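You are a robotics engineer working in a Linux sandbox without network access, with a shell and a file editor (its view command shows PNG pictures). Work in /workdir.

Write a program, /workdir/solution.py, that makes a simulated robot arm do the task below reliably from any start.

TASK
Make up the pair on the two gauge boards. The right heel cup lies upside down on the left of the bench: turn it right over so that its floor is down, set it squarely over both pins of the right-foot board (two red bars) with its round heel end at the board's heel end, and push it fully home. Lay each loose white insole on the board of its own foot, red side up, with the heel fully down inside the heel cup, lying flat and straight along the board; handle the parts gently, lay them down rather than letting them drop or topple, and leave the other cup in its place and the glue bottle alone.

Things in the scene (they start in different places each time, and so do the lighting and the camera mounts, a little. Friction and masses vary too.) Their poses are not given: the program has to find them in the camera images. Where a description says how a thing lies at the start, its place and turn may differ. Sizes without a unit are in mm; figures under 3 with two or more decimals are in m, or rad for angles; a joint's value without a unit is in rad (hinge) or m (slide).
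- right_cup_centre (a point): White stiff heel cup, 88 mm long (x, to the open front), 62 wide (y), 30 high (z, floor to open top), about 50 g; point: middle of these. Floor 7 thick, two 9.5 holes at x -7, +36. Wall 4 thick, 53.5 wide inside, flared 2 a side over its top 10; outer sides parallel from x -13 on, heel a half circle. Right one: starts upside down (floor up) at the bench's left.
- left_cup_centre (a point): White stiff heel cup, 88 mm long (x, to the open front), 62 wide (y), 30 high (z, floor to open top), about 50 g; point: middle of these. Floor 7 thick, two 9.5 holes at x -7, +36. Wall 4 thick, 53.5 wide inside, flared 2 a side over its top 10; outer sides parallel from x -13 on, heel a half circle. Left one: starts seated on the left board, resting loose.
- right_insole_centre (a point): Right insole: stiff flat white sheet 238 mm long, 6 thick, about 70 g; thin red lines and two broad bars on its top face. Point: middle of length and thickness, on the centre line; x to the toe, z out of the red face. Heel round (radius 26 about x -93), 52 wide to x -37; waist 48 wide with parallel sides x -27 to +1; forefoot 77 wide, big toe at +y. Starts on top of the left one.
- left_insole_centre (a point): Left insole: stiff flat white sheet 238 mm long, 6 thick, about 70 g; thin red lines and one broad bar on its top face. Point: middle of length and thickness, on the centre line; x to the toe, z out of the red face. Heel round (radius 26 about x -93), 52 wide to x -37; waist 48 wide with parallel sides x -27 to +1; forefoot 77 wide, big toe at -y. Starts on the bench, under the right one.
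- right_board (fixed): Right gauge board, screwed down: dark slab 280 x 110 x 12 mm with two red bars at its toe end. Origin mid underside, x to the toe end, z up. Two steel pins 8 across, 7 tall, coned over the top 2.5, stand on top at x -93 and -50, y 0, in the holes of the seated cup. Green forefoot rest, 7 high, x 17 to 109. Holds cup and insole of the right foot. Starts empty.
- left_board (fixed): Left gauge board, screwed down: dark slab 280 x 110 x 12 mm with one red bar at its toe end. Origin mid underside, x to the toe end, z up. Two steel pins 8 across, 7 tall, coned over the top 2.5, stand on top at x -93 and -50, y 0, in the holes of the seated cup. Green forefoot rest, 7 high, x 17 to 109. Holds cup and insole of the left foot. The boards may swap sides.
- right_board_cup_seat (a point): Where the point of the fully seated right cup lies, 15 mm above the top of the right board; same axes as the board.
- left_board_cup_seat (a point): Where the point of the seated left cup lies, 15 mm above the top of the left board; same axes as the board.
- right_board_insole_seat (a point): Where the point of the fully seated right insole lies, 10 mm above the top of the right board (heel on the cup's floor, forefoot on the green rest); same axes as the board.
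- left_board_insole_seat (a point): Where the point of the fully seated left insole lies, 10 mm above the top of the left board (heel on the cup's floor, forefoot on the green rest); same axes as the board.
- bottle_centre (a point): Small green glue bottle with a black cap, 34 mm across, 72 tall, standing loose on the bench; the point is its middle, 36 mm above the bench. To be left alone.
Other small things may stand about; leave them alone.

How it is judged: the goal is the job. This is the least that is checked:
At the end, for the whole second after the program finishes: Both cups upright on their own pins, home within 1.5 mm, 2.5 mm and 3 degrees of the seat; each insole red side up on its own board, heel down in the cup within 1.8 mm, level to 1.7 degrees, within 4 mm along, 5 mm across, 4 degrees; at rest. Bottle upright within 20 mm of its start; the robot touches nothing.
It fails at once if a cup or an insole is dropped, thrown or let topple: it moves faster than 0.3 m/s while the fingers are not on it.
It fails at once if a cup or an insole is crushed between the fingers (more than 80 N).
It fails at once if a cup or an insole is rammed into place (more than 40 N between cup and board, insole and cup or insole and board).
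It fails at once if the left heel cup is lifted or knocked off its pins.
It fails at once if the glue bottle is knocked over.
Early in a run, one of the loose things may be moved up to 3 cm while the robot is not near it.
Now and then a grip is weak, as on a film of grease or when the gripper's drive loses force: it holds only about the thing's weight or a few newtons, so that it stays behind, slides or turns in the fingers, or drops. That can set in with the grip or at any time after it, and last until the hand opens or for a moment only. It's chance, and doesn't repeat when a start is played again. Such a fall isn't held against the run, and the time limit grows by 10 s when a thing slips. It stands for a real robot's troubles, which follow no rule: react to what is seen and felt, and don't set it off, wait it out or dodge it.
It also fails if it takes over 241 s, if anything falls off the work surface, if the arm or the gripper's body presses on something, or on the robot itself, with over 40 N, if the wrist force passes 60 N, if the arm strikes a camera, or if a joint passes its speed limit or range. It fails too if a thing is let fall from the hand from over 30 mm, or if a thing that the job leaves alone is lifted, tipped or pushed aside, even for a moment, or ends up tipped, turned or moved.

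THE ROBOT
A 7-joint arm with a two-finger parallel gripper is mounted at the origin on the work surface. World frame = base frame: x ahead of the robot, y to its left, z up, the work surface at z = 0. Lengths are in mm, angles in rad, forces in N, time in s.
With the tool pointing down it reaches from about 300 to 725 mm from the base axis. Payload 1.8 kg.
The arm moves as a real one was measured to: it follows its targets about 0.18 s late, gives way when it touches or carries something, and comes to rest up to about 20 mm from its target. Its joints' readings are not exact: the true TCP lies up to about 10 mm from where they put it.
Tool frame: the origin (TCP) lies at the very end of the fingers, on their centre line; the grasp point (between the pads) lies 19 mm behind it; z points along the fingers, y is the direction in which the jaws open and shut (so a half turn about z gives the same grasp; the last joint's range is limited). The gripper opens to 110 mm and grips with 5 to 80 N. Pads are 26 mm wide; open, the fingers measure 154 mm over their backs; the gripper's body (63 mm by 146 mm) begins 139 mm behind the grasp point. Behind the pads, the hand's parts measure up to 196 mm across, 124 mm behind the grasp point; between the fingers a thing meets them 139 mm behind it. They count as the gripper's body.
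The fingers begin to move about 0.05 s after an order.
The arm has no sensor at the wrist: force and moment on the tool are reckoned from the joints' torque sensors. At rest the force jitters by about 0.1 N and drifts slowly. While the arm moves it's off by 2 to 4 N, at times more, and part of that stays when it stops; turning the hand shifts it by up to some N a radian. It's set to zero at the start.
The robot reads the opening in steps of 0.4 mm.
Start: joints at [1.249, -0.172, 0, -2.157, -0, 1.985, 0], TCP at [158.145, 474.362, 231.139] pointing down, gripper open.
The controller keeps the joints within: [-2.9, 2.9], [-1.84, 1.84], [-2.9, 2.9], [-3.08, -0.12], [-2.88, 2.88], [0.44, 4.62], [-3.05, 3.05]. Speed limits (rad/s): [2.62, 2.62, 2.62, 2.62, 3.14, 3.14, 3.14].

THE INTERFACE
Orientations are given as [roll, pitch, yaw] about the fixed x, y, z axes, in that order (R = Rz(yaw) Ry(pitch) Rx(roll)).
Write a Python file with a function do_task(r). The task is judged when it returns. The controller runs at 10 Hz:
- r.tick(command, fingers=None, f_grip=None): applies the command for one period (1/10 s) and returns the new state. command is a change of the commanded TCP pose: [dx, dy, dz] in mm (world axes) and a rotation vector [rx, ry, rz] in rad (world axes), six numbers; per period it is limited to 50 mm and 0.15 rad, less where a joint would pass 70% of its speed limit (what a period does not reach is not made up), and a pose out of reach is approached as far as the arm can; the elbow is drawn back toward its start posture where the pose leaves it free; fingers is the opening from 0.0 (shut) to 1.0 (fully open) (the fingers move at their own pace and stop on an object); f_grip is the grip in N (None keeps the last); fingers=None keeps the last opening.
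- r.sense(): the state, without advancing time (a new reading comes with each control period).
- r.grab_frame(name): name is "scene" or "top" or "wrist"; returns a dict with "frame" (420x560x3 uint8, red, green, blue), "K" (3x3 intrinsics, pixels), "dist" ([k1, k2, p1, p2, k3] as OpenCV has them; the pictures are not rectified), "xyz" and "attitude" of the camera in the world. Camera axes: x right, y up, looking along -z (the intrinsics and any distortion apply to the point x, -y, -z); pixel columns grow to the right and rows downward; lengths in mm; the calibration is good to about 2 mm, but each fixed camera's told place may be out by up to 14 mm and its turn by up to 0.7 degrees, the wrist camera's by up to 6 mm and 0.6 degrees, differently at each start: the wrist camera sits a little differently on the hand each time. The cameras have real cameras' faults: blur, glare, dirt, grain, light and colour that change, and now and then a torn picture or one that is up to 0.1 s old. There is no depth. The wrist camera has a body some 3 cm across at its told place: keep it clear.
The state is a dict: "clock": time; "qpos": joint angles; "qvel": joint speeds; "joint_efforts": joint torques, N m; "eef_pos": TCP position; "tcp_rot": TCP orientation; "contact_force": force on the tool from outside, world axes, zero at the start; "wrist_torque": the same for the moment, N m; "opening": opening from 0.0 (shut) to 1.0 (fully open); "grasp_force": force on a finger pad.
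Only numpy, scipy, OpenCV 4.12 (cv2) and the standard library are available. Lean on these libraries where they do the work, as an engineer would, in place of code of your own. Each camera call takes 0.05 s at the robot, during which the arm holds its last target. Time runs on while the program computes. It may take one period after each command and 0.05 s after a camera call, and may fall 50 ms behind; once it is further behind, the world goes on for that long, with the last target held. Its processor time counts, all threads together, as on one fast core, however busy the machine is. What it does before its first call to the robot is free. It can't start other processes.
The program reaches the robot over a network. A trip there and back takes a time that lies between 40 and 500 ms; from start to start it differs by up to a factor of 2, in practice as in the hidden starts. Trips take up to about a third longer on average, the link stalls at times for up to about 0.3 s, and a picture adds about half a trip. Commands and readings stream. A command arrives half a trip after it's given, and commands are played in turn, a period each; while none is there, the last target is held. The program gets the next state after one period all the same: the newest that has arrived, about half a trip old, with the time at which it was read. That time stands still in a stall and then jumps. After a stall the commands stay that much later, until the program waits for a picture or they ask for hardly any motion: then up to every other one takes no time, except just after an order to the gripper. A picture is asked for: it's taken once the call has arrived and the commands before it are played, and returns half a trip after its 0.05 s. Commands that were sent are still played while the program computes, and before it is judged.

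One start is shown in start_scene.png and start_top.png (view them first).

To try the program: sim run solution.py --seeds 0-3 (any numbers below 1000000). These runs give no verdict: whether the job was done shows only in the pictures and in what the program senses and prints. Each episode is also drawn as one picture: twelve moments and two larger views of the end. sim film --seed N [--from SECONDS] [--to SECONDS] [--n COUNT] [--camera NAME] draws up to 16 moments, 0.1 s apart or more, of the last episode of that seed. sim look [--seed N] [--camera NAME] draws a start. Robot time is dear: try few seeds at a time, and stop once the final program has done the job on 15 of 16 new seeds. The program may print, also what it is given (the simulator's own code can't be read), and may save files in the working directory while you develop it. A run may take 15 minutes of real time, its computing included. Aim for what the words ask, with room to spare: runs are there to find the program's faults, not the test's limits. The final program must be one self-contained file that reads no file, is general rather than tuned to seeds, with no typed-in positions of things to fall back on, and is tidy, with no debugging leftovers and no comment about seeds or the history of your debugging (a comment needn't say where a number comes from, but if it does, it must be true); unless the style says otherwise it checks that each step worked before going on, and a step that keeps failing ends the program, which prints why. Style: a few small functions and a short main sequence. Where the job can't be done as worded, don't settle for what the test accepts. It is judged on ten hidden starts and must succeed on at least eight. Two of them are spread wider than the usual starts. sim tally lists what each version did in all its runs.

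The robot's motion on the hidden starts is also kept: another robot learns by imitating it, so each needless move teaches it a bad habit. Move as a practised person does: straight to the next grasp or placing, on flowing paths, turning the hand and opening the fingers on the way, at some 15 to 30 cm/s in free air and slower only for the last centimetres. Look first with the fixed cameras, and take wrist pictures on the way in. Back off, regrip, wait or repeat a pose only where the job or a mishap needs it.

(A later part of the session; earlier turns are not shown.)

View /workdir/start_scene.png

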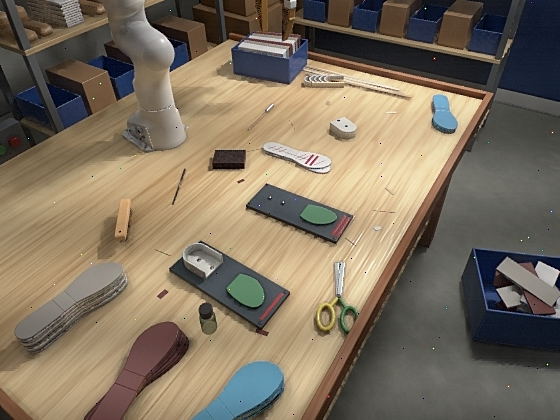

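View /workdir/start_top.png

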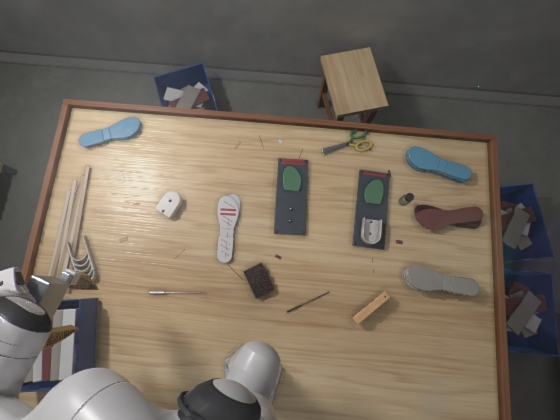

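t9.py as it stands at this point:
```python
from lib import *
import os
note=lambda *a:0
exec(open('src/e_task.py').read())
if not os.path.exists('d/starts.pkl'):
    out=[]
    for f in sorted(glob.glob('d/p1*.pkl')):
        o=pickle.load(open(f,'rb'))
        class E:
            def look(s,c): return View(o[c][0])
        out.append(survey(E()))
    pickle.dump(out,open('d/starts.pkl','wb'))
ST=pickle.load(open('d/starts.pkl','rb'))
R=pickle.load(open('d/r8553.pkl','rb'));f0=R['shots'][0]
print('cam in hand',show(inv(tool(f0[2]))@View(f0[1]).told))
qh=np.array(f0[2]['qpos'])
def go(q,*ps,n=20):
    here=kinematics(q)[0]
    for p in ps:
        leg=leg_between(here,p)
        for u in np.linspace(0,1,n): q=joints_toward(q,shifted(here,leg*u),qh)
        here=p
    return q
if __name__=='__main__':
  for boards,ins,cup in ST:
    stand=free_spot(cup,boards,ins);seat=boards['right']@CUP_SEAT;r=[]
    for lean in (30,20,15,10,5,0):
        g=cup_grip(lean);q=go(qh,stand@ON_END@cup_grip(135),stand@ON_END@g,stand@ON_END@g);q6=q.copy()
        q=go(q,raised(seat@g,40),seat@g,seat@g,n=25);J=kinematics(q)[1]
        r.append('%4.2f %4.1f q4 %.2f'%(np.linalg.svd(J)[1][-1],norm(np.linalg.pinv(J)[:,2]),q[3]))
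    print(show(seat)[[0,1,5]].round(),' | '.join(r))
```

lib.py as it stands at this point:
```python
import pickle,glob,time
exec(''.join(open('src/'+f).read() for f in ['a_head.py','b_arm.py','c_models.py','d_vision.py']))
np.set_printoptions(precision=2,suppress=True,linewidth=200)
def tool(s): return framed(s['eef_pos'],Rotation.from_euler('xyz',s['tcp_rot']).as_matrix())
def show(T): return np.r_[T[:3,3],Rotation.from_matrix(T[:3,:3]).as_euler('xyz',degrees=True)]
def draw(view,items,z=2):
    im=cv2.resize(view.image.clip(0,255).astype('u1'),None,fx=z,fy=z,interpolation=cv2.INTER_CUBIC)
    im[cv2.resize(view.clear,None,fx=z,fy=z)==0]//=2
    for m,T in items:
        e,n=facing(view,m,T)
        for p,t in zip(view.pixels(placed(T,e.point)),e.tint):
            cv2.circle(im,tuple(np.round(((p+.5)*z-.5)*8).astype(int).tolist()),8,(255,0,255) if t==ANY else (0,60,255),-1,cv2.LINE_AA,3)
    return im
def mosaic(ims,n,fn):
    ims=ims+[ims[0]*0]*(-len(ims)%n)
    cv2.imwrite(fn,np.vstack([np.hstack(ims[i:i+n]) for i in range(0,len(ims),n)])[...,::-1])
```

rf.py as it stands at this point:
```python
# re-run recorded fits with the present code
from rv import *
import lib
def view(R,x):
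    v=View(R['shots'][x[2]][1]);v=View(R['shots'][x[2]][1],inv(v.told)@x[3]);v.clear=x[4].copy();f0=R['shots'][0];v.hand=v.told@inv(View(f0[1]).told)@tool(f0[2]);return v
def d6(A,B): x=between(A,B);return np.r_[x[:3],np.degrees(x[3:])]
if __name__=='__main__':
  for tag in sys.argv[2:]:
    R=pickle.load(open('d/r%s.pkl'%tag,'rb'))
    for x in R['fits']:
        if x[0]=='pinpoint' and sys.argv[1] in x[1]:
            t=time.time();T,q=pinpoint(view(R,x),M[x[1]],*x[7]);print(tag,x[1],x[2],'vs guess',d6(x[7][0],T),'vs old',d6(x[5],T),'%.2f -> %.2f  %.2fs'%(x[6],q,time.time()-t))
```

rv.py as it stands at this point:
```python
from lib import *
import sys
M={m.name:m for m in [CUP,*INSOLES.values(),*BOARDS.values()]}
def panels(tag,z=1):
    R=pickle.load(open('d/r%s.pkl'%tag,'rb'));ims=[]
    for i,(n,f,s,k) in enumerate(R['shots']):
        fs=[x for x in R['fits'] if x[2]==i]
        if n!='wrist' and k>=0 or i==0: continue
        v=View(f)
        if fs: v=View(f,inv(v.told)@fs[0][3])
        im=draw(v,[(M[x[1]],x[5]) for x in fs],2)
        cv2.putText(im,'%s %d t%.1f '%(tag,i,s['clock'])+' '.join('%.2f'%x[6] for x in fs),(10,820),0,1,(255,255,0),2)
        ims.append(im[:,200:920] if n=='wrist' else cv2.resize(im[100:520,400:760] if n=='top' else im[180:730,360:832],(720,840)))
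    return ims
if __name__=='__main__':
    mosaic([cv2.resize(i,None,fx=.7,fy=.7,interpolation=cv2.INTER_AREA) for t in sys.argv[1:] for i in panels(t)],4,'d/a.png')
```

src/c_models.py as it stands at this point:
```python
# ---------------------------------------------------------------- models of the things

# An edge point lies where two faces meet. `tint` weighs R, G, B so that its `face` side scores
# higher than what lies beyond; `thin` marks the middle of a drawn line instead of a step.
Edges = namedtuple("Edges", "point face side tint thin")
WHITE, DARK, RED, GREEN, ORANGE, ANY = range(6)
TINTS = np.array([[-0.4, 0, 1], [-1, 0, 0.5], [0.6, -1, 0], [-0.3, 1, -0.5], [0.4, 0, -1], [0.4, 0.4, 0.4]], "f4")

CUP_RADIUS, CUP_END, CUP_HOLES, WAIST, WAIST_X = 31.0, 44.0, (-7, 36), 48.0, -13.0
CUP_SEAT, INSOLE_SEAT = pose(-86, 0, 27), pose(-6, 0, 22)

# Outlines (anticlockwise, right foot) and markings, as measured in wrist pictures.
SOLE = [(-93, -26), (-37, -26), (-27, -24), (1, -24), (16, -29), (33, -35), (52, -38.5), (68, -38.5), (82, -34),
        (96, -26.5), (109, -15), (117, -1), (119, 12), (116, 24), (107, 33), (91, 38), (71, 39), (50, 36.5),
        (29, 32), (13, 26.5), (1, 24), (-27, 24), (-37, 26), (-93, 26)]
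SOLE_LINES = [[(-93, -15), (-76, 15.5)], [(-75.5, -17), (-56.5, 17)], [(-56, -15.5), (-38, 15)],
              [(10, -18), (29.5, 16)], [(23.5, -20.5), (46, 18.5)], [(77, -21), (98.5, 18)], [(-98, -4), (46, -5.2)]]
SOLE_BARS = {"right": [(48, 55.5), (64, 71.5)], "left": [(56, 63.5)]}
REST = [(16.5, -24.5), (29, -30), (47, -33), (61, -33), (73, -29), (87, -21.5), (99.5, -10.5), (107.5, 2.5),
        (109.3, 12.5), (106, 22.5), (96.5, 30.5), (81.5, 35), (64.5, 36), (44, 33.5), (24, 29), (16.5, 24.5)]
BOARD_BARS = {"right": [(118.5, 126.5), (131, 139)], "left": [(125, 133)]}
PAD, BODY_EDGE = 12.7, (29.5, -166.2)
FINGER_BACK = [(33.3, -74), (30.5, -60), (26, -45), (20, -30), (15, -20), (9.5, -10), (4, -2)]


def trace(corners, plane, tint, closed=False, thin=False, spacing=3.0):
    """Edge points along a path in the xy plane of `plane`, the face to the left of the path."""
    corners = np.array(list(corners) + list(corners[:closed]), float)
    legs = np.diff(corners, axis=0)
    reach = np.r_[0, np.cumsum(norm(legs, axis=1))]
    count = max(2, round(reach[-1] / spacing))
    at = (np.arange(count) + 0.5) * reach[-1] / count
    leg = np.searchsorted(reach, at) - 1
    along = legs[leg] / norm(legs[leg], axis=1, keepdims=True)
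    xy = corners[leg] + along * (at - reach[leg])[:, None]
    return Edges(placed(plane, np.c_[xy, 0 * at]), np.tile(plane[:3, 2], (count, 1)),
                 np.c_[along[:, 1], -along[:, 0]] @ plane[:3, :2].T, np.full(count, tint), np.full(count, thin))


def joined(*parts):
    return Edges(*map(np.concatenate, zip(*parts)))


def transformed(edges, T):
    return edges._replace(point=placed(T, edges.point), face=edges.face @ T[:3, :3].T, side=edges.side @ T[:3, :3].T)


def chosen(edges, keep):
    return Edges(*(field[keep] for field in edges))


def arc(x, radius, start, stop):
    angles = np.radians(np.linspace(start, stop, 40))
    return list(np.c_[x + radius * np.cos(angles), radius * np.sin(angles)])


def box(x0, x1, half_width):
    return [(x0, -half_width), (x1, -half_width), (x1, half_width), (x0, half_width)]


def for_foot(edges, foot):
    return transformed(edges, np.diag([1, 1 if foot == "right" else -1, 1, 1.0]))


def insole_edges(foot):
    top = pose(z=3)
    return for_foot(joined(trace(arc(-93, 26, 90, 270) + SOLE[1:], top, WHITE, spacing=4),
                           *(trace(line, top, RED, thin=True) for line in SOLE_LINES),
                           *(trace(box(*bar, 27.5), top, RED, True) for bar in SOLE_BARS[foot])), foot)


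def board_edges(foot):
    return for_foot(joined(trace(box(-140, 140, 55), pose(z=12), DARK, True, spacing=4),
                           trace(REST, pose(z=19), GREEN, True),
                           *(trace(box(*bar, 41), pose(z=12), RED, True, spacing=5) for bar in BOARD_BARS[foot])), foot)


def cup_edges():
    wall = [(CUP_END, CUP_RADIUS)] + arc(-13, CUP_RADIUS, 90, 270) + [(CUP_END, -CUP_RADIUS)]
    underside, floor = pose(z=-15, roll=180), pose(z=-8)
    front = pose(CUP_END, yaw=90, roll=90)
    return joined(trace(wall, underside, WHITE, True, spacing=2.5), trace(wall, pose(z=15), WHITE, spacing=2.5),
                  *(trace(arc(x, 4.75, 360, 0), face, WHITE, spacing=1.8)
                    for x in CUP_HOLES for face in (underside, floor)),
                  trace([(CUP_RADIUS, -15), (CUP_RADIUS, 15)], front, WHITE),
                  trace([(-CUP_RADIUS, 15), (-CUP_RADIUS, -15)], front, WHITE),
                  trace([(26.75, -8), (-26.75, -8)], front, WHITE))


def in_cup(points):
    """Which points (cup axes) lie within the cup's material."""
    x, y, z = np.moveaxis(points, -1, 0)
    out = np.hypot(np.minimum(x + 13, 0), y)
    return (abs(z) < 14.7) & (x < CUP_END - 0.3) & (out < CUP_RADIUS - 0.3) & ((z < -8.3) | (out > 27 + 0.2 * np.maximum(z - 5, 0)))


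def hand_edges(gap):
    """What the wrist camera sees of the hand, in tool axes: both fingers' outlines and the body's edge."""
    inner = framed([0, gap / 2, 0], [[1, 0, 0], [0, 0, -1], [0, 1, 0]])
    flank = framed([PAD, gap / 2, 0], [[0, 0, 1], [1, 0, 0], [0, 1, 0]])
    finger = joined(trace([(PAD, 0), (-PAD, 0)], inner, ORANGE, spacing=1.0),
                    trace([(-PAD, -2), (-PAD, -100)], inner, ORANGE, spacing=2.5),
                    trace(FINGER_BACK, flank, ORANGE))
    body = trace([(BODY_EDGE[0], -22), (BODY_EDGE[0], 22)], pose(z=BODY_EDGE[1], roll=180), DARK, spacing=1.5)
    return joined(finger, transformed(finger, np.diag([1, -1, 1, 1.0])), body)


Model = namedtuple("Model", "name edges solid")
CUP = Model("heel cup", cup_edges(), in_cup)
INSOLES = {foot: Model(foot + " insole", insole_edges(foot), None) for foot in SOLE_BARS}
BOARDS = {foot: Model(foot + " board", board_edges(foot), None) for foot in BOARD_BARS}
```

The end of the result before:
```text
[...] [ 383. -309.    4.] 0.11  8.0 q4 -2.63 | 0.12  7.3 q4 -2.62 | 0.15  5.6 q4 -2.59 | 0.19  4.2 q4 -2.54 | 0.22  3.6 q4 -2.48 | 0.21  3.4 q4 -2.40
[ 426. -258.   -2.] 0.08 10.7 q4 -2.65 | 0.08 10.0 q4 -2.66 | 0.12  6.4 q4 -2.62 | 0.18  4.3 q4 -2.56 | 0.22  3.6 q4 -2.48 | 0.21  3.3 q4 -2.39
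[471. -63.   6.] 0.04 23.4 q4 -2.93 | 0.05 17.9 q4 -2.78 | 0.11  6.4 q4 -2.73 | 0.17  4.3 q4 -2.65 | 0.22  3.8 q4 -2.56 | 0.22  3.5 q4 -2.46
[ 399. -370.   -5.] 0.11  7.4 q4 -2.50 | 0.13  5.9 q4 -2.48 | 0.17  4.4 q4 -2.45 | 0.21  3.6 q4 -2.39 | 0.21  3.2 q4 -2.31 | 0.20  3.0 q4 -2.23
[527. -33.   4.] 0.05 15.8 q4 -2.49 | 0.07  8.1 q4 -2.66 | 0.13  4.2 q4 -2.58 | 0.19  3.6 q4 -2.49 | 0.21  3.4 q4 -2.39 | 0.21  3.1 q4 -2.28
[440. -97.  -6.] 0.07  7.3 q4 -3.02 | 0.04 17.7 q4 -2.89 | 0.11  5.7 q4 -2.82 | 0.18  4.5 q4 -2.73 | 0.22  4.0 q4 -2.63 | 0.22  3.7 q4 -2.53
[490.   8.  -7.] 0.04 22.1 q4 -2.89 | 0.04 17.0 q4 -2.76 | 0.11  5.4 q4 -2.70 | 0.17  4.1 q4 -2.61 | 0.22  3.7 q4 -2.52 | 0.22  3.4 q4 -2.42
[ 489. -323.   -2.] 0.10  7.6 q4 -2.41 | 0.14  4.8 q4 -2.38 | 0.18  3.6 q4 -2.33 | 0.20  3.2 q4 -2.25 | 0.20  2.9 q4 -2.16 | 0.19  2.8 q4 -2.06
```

```bash
cd /workdir && cat > t10.py <<'E'
from t9 import *
ims=[]
for f,(boards,ins,cup) in zip(sorted(glob.glob('d/p1*.pkl')),ST):
    v=View(pickle.load(open(f,'rb'))['top'][0]);im=v.image.clip(0,255).astype('u1').copy()
    stand=free_spot(cup,boards,ins);h=stand@ON_END@cup_grip(15)
    for p,c in ((stand[:3,3],(255,0,0)),(placed(h,[74,0,-220]),(0,0,255)),(placed(h,[74,0,-255]),(0,0,255))):
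        cv2.circle(im,tuple(v.pixels(p).astype(int).tolist()),7,c,1)
    ims.append(im[20:340,60:500])
mosaic(ims,4,'d/a.png')
E
python3 t10.py
```

View /workdir/d/a.png

```text
cam in hand [  74.61    1.3  -220.41  -12.95   -0.05   90.01]
```

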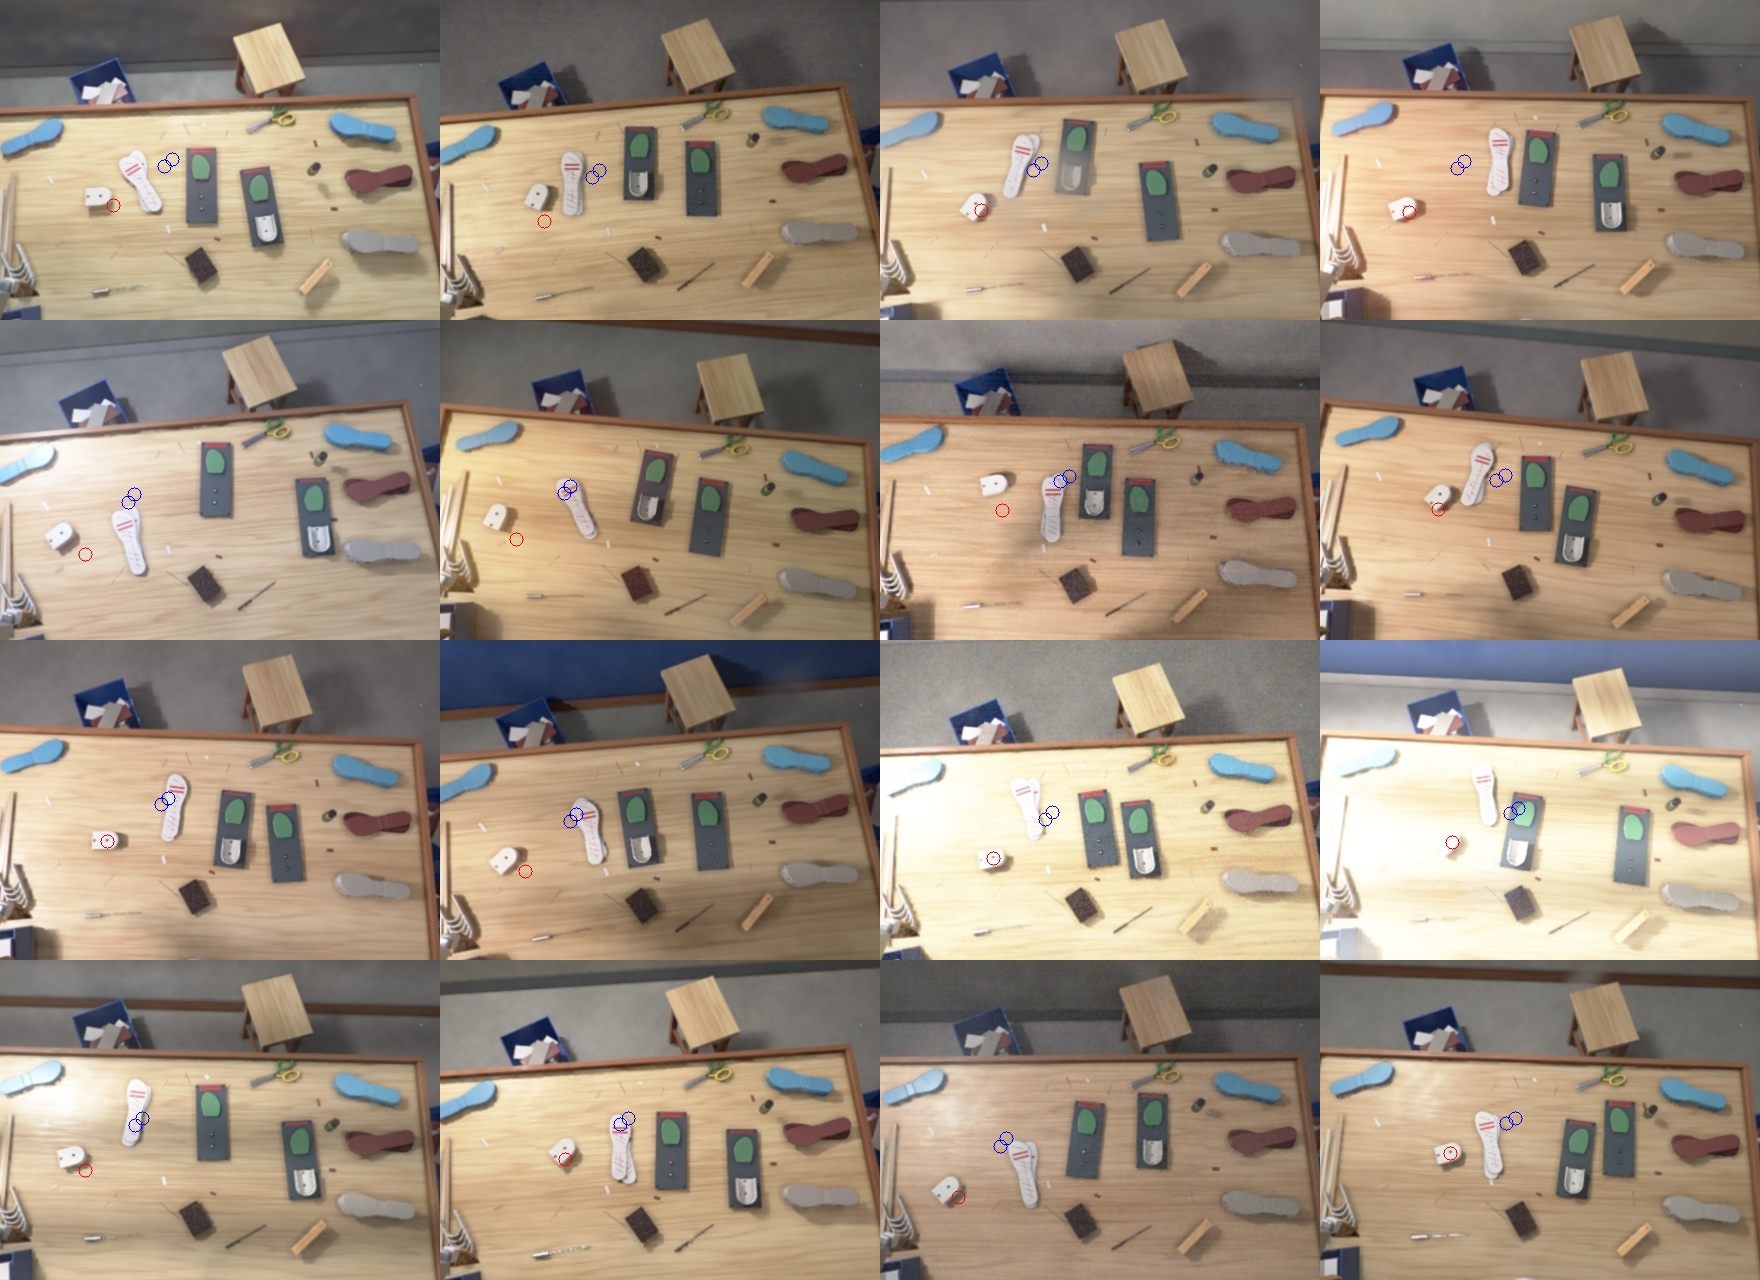

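```bash
cd /workdir && python3 - <<'E'
from lib import *
for tag in '3290 8553 8643 0473'.split():
    R=pickle.load(open('d/r%s.pkl'%tag,'rb'))
    f=np.array([t[3] for t in R['ticks']])
    for i in np.flatnonzero((f[1:]==0)&(f[:-1]>0)):
        if R['ticks'][i][1][2,2]>-.95: continue
        F0=R['ticks'][i-6][2]['contact_force']
        print(tag,i,'goal z %.1f'%R['ticks'][i][1][2,3],' '.join('[%.1f %.0fN z%.1f F%.0f]'%(s['opening']*110,s['grasp_force'],s['eef_pos'][2],s['contact_force'][2]-F0[2]) for c,G,s,_ in R['ticks'][i:i+8]))
    for x in R['fits']:
        if 'insole' in x[1] and x[0] in('pinpoint',): print('   ',x[1],show(x[5]),round(x[6],2))
E
```

```text
3290 316 goal z 11.1 [60.3 0N z10.8 F1] [53.3 0N z10.8 F1] [46.3 6N z10.8 F1] [41.3 35N z10.8 F1] [41.3 35N z10.8 F1] [41.3 35N z10.8 F1] [41.3 35N z10.8 F1] [41.3 35N z10.8 F0]
3290 416 goal z 4.4 [59.9 0N z4.8 F-0] [52.9 0N z4.8 F-0] [47.3 2N z4.8 F-0] [41.7 35N z4.8 F-0] [41.3 35N z4.8 F-0] [41.3 35N z4.8 F-0] [41.3 35N z4.8 F-0] [41.3 35N z4.9 F-1]
    right insole [633.3  101.47  14.06   0.21  -0.49   3.08] 0.94
    left insole [615.14 107.47   5.99   0.22  -0.42  -9.09] 0.94
8553 324 goal z 11.9 [65.9 0N z12.0 F0] [60.3 0N z12.0 F-0] [52.2 0N z12.0 F-0] [46.3 4N z12.0 F-0] [44.5 35N z12.0 F0] [44.5 35N z12.0 F0] [44.5 35N z12.0 F1] [44.5 35N z12.0 F1]
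8553 474 goal z 5.4 [61.7 0N z5.2 F0] [55.0 0N z5.1 F0] [48.0 0N z5.1 F0] [44.9 35N z5.1 F0] [44.9 35N z5.1 F0] [44.9 35N z5.1 F0] [44.9 35N z5.1 F0] [44.9 35N z5.1 F0]
    right insole [537.68 251.28  13.41   0.36  -0.18  30.45] 0.93
    left insole [525.   237.66   6.97   0.1   -0.17  29.55] 0.94
8643 312 goal z 10.8 [59.2 0N z10.0 F1] [51.2 0N z10.0 F1] [44.9 36N z10.0 F0] [44.9 35N z9.9 F0] [44.9 35N z9.9 F1] [44.9 35N z9.9 F1] [44.9 35N z10.0 F0] [44.9 35N z11.5 F-2]
8643 489 goal z 5.1 [65.9 0N z4.7 F1] [65.9 0N z4.7 F1] [52.2 0N z4.7 F2] [46.6 4N z4.7 F1] [44.9 35N z4.7 F2] [44.9 35N z4.7 F2] [44.9 35N z4.7 F2] [44.9 35N z4.7 F2]
    right insole [450.84 253.62  13.06   0.09  -0.5   13.46] 0.95
    left insole [461.44 244.32   6.74   0.2   -0.58   7.33] 0.94
0473 337 goal z 10.7 [65.9 0N z10.2 F1] [64.5 0N z10.1 F0] [59.9 0N z10.1 F0] [52.9 0N z10.0 F1] [46.3 6N z10.0 F1] [41.7 35N z10.0 F1] [41.7 35N z10.0 F1] [41.7 35N z10.0 F1]
0473 473 goal z 5.6 [65.9 0N z5.9 F-0] [61.0 0N z5.8 F-0] [53.6 0N z5.8 F0] [47.3 2N z5.8 F0] [40.3 35N z5.8 F1] [39.9 35N z5.8 F1] [39.9 35N z5.7 F1] [39.9 35N z5.7 F1]
0473 550 goal z 4.6 [61.0 0N z4.7 F-0] [54.7 0N z4.7 F-0] [48.0 0N z4.7 F-0] [41.7 35N z4.7 F-1] [41.0 35N z4.7 F-1] [41.0 35N z4.7 F-1] [41.0 35N z4.7 F-1] [41.0 35N z4.7 F-1]
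0473 625 goal z 4.6 [61.3 0N z4.7 F1] [54.7 0N z4.7 F1] [47.7 1N z4.7 F1] [41.3 35N z4.7 F1] [41.0 35N z4.7 F1] [41.0 35N z4.7 F1] [41.0 35N z4.7 F1] [41.0 35N z4.7 F1]
0473 690 goal z 4.6 [60.3 0N z5.0 F-0] [53.6 0N z5.3 F-0] [46.6 4N z5.3 F0] [40.6 35N z5.3 F-0] [41.7 20N z5.3 F0] [47.3 2N z5.3 F0] [47.3 2N z5.3 F0] [47.3 2N z5.3 F0]
0473 773 goal z 4.6 [60.3 0N z5.7 F0] [53.6 0N z5.8 F0] [46.6 3N z5.8 F0] [34.0 15N z5.9 F8] [10.5 10N z7.2 F2] [0.7 8N z7.8 F-1] [0.4 8N z7.8 F-1] [0.4 9N z7.4 F1]
    right insole [548.34  93.8   12.19   0.17  -0.49   0.76] 0.91
    left insole [564.2   97.91   7.23   0.02  -0.68  -7.58] 0.93
    left insole [563.93  97.09   6.27   1.3   -0.64  -7.57] 0.93
    left insole [563.88  96.     6.27   1.1   -0.61  -7.51] 0.93
    left insole [563.84  95.95   6.28   1.19  -0.71  -7.54] 0.93
    left insole [565.4  106.16   6.26   0.7   -0.71  -9.86] 0.94
```

```bash
cd /workdir && cat > ba.py <<'E'
# joint refinement of outline / marking coordinates from recorded wrist views
from rf import *
from scipy.sparse import lil_matrix
kind=sys.argv[1];tags=sys.argv[2:]
if kind=='insole':
    P=dict(sole=np.array(SOLE,float),**{'l%d'%i:np.array(l,float) for i,l in enumerate(SOLE_LINES)},
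           br=np.array(SOLE_BARS['right'],float),bl=np.array(SOLE_BARS['left'],float),w=np.array([27.5,27.5]))
    S={k:np.full(v.shape,2.) for k,v in P.items()};S['sole'][[0,1,2,3,20,21,22,23]]=1e-3
    def paths(P,foot):
        return [(np.array(arc(-93,26,90,270)[::3]+list(P['sole'][1:])),3,WHITE,0)]+[(P['l%d'%i],3,RED,1) for i in range(7)]+[(np.array([(a,-P['w'][0]),(b,-P['w'][0]),(b,P['w'][1]),(a,P['w'][1]),(a,-P['w'][0])]),3,RED,0) for a,b in P['b'+foot[0]]]
else:
    P=dict(rest=np.array(REST,float),br=np.array(BOARD_BARS['right'],float),bl=np.array(BOARD_BARS['left'],float),w=np.array([41.,41.]))
    S={k:np.full(v.shape,1.5) for k,v in P.items()}
    def paths(P,foot):
        return [(np.array(box(-140,140,55)+[(-140,-55)],float),12,DARK,0),(np.vstack([P['rest'],P['rest'][:1]]),19,GREEN,0)]+[(np.array([(a,-P['w'][0]),(b,-P['w'][0]),(b,P['w'][1]),(a,P['w'][1]),(a,-P['w'][0])]),12,RED,0) for a,b in P['b'+foot[0]]]
def dist(pts,path):
    a=path[:-1];d=np.diff(path,axis=0);L=(d*d).sum(1);r=pts[:,None]-a
    t=((r*d).sum(2)/L).clip(0,1);e=r-t[...,None]*d;n=norm(e,axis=2);j=n.argmin(1);i=np.arange(len(pts))
    return n[i,j]*np.sign(r[i,j,0]*d[j,1]-r[i,j,1]*d[j,0])
V=[]
for tag in tags:
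    R=pickle.load(open('d/r%s.pkl'%tag,'rb'))
    for x in R['fits']:
        if kind in x[1] and x[0]!='spot' and x[6]>.7:
            v=view(R,x);m=M[x[1]];foot=x[1].split()[0];T=x[5]
            if x[0]=='in_hand': v.clear=View(R['shots'][x[2]][1]).clear*0+v.clear
            e,n=facing(v,m,T);uv=v.pixels(placed(T,e.point));ok=sample(v.clear,uv[None],cv2.INTER_NEAREST)[0]>0
            e,n,uv=chosen(e,ok),n[ok],uv[ok];off,pl,br=find_edges(v,e,uv,n,2.5);ok=pl>.5
            e,n,uv,off,br=chosen(e,ok),n[ok],uv[ok],off[ok],br[ok]
            s=np.array([1,1 if foot=='right' else -1]);pp=paths(P,foot)
            D=np.array([abs(dist(e.point[:,:2]*s,p))+100*((e.tint!=t)|(e.thin!=th)) for p,z,t,th in pp]).argmin(0)
            V.append(dict(v=v,T=T,uv=uv+n*off[:,None],nb=n*br[:,None],idx=D,s=s,foot=foot,how=x[0],tag=tag))
keys=list(P);n0=sum(P[k].size for k in keys)
def unpack(x):
    Q={};i=0
    for k in keys: Q[k]=P[k]+S[k]*x[i:i+P[k].size].reshape(P[k].shape);i+=P[k].size
    return Q
def vres(o,y,Q):
    T=o['T']@pose(*y[:3],y[5],y[4],y[3]);C=inv(T)@o['v'].camera
    ray=np.c_[o['uv']-y[6]*o['nb'],np.ones(len(o['uv']))]@inv(o['v'].K).T@C[:3,:3].T;r=np.zeros(len(ray))
    for j,(p,z,t,th) in enumerate(paths(Q,o['foot'])):
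        k=o['idx']==j
        if k.any(): r[k]=dist((C[:3,3]+ray[k]*((z-C[2,3])/ray[k,2])[:,None])[:,:2]*o['s'],p)
    if o['how']=='in_hand':
        H=inv(o['v'].hand)@T;pr=[placed(H,[WAIST_X,0,0])[1]/.3,np.degrees(H[1,2])/.4,np.degrees(H[1,0])/.4]
    else: pr=[np.degrees(T[2,0])/.6,np.degrees(T[2,1])/.4,0]
    return np.r_[r/np.sqrt(1+(r/.6)**2)/.5,pr,y[6]/.3]
def res(x):
    Q=unpack(x);return np.concatenate([x[:n0]]+[vres(o,x[n0+7*i:n0+7*i+7],Q) for i,o in enumerate(V)])
x=np.zeros(n0+7*len(V));r=res(x);sp=lil_matrix((len(r),len(x)),dtype=int);sp[:,:n0]=1;a=n0
for i,o in enumerate(V): b=a+len(o['uv'])+4;sp[a:b,n0+7*i:n0+7*i+7]=1;a=b
from scipy.optimize._numdiff import approx_derivative,group_columns
g=group_columns(sp)
x=least_squares(res,x,jac=lambda x:approx_derivative(res,x,method='2-point',abs_step=1e-4,sparsity=(sp,g)).toarray(),max_nfev=15).x
print(len(V),np.std(r),np.std(res(x)))
for k,v in unpack(x).items(): print(k,[tuple(a) for a in v.round(1).tolist()] if v.ndim>1 else v)
for i,o in enumerate(V): print(o['tag'],o['foot'],o['how'],x[n0+7*i:n0+7*i+7])
E
(python3 ba.py insole 3290 8553 8643 0473 > d/i.txt &  python3 ba.py board 3290 8553 8643 0473 5109 6509 > d/bd.txt; wait); cat d/i.txt d/bd.txt
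```

```text
27 0.4855603365436391 0.22747086363623567
sole [(-93.0, -26.0), (-37.0, -26.0), (-27.0, -24.0), (1.0, -24.0), (16.2, -28.2), (35.7, -33.5), (52.2, -36.8), (67.7, -37.0), (82.8, -32.5), (97.0, -24.5), (109.3, -12.4), (117.4, 2.6), (119.6, 13.9), (116.5, 25.1), (107.4, 34.2), (91.3, 39.3), (71.1, 40.3), (50.3, 37.7), (30.0, 32.5), (13.9, 27.6), (1.0, 24.0), (-27.0, 24.0), (-37.0, 26.0), (-93.0, 26.0)]
l0 [(-93.4, -14.8), (-76.7, 15.9)]
l1 [(-75.7, -16.9), (-57.0, 17.3)]
l2 [(-55.9, -15.6), (-38.9, 15.5)]
l3 [(9.9, -18.0), (28.7, 16.4)]
l4 [(23.6, -20.6), (45.2, 18.9)]
l5 [(76.8, -20.9), (98.2, 18.2)]
l6 [(-98.0, -4.0), (46.0, -4.1)]
br [(48.0, 55.8), (64.0, 72.0)]
bl [(56.2, 63.8)]
w [27.12 29.  ]
3290 right pinpoint [-0.24 -0.67 -1.12 -0.12  0.09 -0.43  0.12]
3290 right in_hand [-0.21 -0.75 -0.9  -0.75 -0.02 -0.41  0.14]
3290 right check_fit [-0.19 -0.84 -0.78 -1.7  -0.11 -0.32  0.11]
3290 left pinpoint [-0.35  0.76 -0.83 -0.09 -0.09  0.45  0.08]
3290 left in_hand [-0.27  0.84 -0.7   0.66 -0.29  0.37  0.09]
3290 left check_fit [-0.25  0.84 -0.67  1.74 -0.37  0.34  0.05]
8553 right pinpoint [-0.21 -0.75 -1.1  -0.32 -0.15 -0.43  0.07]
8553 right in_hand [-0.21 -0.8  -0.94 -1.18 -0.13 -0.35  0.18]
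8553 right check_fit [-0.21 -0.84 -0.84 -1.31 -0.17 -0.34  0.12]
8553 left pinpoint [-0.29  0.74 -0.66 -0.1  -0.27  0.47  0.04]
8553 left in_hand [-0.29  0.79 -0.85  0.26 -0.34  0.45  0.09]
8553 left check_fit [-0.27  0.84 -0.76  1.02 -0.33  0.37  0.11]
8643 right pinpoint [-0.22 -0.71 -0.99 -0.1   0.01 -0.45  0.05]
8643 right in_hand [-0.2  -0.8  -0.85 -1.3  -0.17 -0.39  0.17]
8643 right in_hand [-0.21 -0.79 -0.89 -1.35 -0.2  -0.4   0.19]
8643 right check_fit [-0.2  -0.88 -0.82 -1.49 -0.15 -0.33  0.12]
8643 left pinpoint [-0.21  0.66 -0.97 -0.14 -0.09  0.46  0.  ]
8643 left in_hand [-0.28  0.79 -0.8   0.21 -0.36  0.4   0.1 ]
8643 left check_fit [-0.25  0.82 -0.71  1.54 -0.42  0.36  0.05]
0473 right pinpoint [-0.22 -0.69 -1.28  0.02  0.21 -0.41  0.04]
0473 right in_hand [-0.2  -0.77 -0.93 -0.47  0.15 -0.35  0.07]
0473 right check_fit [-0.2  -0.79 -0.94 -0.89  0.09 -0.37  0.01]
0473 left pinpoint [-0.2   0.74 -1.08  0.03  0.02  0.45  0.05]
0473 left pinpoint [-0.33  0.73 -0.91 -1.26 -0.03  0.46  0.09]
0473 left pinpoint [-0.34  0.74 -0.93 -1.06 -0.04  0.46  0.09]
0473 left pinpoint [-0.32  0.73 -0.92 -1.15  0.02  0.45  0.07]
0473 left pinpoint [-0.33  0.76 -0.86 -0.64 -0.05  0.45  0.07]
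18 0.5809597972814454 0.4062848545280134
rest [(17.4, -23.9), (30.3, -29.1), (47.0, -31.9), (61.5, -31.9), (72.5, -28.4), (87.5, -20.8), (99.3, -10.2), (107.3, 2.7), (110.0, 12.7), (106.2, 22.6), (97.3, 30.3), (81.0, 34.7), (64.8, 35.5), (44.0, 33.1), (24.0, 28.7), (17.3, 25.1)]
br [(118.5, 125.5), (131.0, 138.5)]
bl [(124.7, 132.1)]
w [40.45 40.3 ]
3290 right pinpoint [-0.25  0.07 -0.1   0.59 -0.48  0.03  0.15]
3290 right pinpoint [ 0.15 -0.03  0.58  0.15  0.07 -0.01 -0.12]
3290 left pinpoint [0.05 0.01 0.12 0.13 0.15 0.01 0.01]
8553 right pinpoint [-0.24  0.09 -0.35 -0.1  -0.51 -0.2   0.18]
8553 right pinpoint [ 0.17  0.01  0.57  0.04 -0.02 -0.01 -0.11]
8553 left pinpoint [ 0.23  0.01 -0.47  0.22  0.21  0.04 -0.16]
8643 right pinpoint [-0.63  0.14  0.19  0.61 -0.58 -0.07  0.15]
8643 right pinpoint [ 0.14  0.04  0.62  0.06 -0.02 -0.05  0.26]
8643 left pinpoint [ 0.03  0.06  1.47  0.2   0.28  0.01 -0.1 ]
0473 right pinpoint [-0.09  0.02  0.27 -0.25 -0.21  0.04  0.01]
0473 right pinpoint [ 0.19  0.03  1.02 -0.36  0.3  -0.04 -0.02]
5109 right pinpoint [-0.24 -0.51 -0.51 -0.01 -0.67  0.11  0.05]
5109 right pinpoint [ 0.05  0.01  1.1  -0.32  0.02 -0.02 -0.07]
5109 left pinpoint [ 0.01 -0.01 -0.04  0.07  0.01  0.01 -0.04]
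6509 right pinpoint [-1.07 -0.02  0.93  0.04 -0.38  0.02 -0.05]
6509 right pinpoint [ 0.07 -0.05  0.97 -1.02  0.18 -0.02  0.19]
6509 left pinpoint [ 0.22 -0.07  1.13 -1.2   0.2   0.02  0.23]
6509 left pinpoint [ 0.12 -0.07  0.65 -0.89  0.16  0.01  0.19]
```

```bash
cd /workdir && python3 - <<'E'
import re
s=open('src/c_models.py').read()
a=s.index('SOLE = ');b=s.index('PAD, BODY_EDGE')
s=s[:a]+'''SOLE = [(-93, -26), (-37, -26), (-27, -24), (1, -24), (16, -28.1), (35.5, -33.4), (52, -36.7), (67.5, -36.9),
        (82.5, -32.4), (96.7, -24.4), (109, -12.4), (117, 2.6), (119.2, 14), (116.1, 25), (107, 34.1), (91, 39.2),
        (71, 40.2), (50, 37.6), (30, 32.5), (14, 27.6), (1, 24), (-27, 24), (-37, 26), (-93, 26)]
SOLE_LINES = [[(-93.3, -14.8), (-76.6, 15.9)], [(-75.6, -16.9), (-56.9, 17.3)], [(-55.8, -15.6), (-38.8, 15.5)],
              [(9.9, -18), (28.6, 16.4)], [(23.5, -20.6), (45.1, 18.9)], [(76.6, -20.9), (98, 18.2)],
              [(-98, -4), (46, -4.1)]]
SOLE_BARS = {"right": [(48, 55.7), (64, 71.7)], "left": [(56, 63.7)]}
REST = [(17.3, -23.9), (30.3, -29.1), (47, -31.9), (61.5, -31.9), (72.5, -28.4), (87.5, -20.8), (99.3, -10.2),
        (107.3, 2.7), (109.6, 12.7), (106.2, 22.6), (97.3, 30.3), (81, 34.7), (64.8, 35.5), (44, 33.1), (24, 28.7),
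        (17.3, 25.1)]
BOARD_BARS = {"right": [(118.5, 125.5), (131.2, 138.5)], "left": [(124.7, 132)]}
'''+s[b:]
s=s.replace("trace(box(*bar, 27.5), top, RED, True)","trace(box(*bar, 28), pose(0, 1, 3), RED, True)").replace("box(*bar, 41)","box(*bar, 40.3)")
open('src/c_models.py','w').write(s)
E
python3 rf.py board 3290 8553 8643 0473 5109 6509; python3 rv.py 8643
```

View /workdir/d/a.png

```text
3290 right board 6 vs guess [ 6.56  9.55  4.74  0.46 -0.89 -1.29] vs old [-0.25  0.1  -0.03  0.5  -0.47  0.03] 0.88 -> 0.92  0.13s
3290 right board 9 vs guess [ 0.34 -4.57 -5.06 -0.07  0.35 -0.43] vs old [-0.08 -0.    0.56  0.02 -0.16  0.  ] 0.80 -> 0.75  0.11s
3290 left board 12 vs guess [  2.45 -10.55  -5.28  -0.13   0.64  -0.32] vs old [-0.02  0.01  0.17 -0.05  0.01  0.01] 0.72 -> 0.77  0.10s
8553 right board 6 vs guess [ 18.67 -10.11   7.6   -0.32  -1.47  -0.63] vs old [-0.28  0.11 -0.14 -0.19 -0.4  -0.19] 0.91 -> 0.94  0.11s
8553 right board 9 vs guess [ 0.42  0.28 -2.67 -0.08  0.18 -0.28] vs old [-0.01 -0.    1.01 -0.08 -0.02 -0.  ] 0.92 -> 0.87  0.10s
8553 left board 12 vs guess [ 0.09  6.97 -4.09  0.03  0.13 -0.3 ] vs old [ 0.07 -0.01 -0.11  0.03  0.04  0.01] 0.75 -> 0.79  0.10s
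8643 right board 6 vs guess [11.01  3.01  6.04  0.62 -1.54 -0.7 ] vs old [-0.49  0.21  0.15  0.5  -0.56 -0.06] 0.83 -> 0.86  0.11s
8643 right board 9 vs guess [ 0.51 -5.52 -3.   -0.1  -0.01 -0.71] vs old [  2.43  -2.78 -10.54  -0.05   0.14  -0.02] 0.67 -> 0.69  0.10s
8643 right board 10 vs guess [  2.8   -2.75 -10.19  -0.26   0.43   0.  ] vs old [-0.03  0.01 -0.03  0.02 -0.01 -0.01] 0.84 -> 0.89  0.12s
8643 left board 13 vs guess [  1.39 -16.75  -0.58  -0.54   0.49  -0.2 ] vs old [-0.05  0.1   1.49 -0.15  0.08 -0.01] 0.80 -> 0.83  0.10s
0473 right board 6 vs guess [ 6.89 -4.01  1.58 -0.27 -0.93 -2.1 ] vs old [-0.11  0.04  0.44 -0.28 -0.07  0.03] 0.84 -> 0.90  0.11s
0473 right board 9 vs guess [11.7   0.34 -0.42  0.1   0.26  0.04] vs old [ 9.53 -0.62  0.37  0.04 -0.23 -0.02] 0.79 -> 0.60  0.11s
5109 right board 6 vs guess [-9.21 -8.12  0.22  0.07 -0.02 -1.43] vs old [-0.37 -0.48 -0.42 -0.1  -0.64  0.13] 0.85 -> 0.95  0.12s
5109 right board 9 vs guess [ 2.38 -1.36 -0.53 -0.33 -0.04 -0.05] vs old [ 0.01  0.01  1.22 -0.27 -0.01 -0.02] 0.95 -> 0.94  0.10s
5109 left board 12 vs guess [-2.71  3.23  0.63 -0.03 -0.37  0.19] vs old [-0.   -0.    0.08 -0.   -0.03  0.01] 0.93 -> 0.95  0.09s
6509 right board 6 vs guess [ 20.29 -18.13   6.11   0.9   -1.42  -0.97] vs old [-1.02  0.01  0.93  0.04 -0.35  0.01] 0.93 -> 0.93  0.11s
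6509 right board 9 vs guess [-0.65 -4.06 -0.85 -0.09 -0.07 -0.37] vs old [ 0.15 -0.01  0.58 -0.06  0.01 -0.01] 0.77 -> 0.79  0.10s
6509 left board 16 vs guess [ -1.26 -10.76   4.87  -0.12  -0.06  -0.3 ] vs old [ 0.02  0.   -0.05 -0.08  0.03  0.01] 0.61 -> 0.63  0.11s
6509 left board 17 vs guess [-0.5  -0.11  0.14 -0.15 -0.01 -0.04] vs old [-0.03  0.   -0.05 -0.01 -0.01 -0.  ] 0.80 -> 0.80  0.09s
6509 left board 18 vs guess [-0.13 -0.06  0.1  -0.2   0.18  0.03] vs old [ 0.01  0.01 -0.15  0.06  0.01  0.  ] 0.77 -> 0.77  0.11s
6509 left board 19 vs guess [-0.57 -0.04 -0.51 -0.27 -0.11 -0.06] vs old [-4.47 -0.36 -0.34 -0.19 -0.04 -0.01] 0.62 -> 0.71  0.10s
6509 left board 22 vs guess [-4.11 -0.17 -0.76 -0.11 -0.1   0.07] vs old [-0.81 -0.04 -0.59 -0.07 -0.2  -0.01] 0.67 -> 0.68  0.11s
6509 left board 23 vs guess [-0.24 -0.15  0.47 -0.12  0.   -0.02] vs old [-3.97 -0.34 -0.11 -0.12 -0.02 -0.01] 0.67 -> 0.77  0.10s
6509 left board 24 vs guess [-4.73 -0.37 -0.99 -0.34 -0.08 -0.03] vs old [-0.03  0.04 -0.36  0.05  0.03 -0.01] 0.65 -> 0.62  0.09s
```

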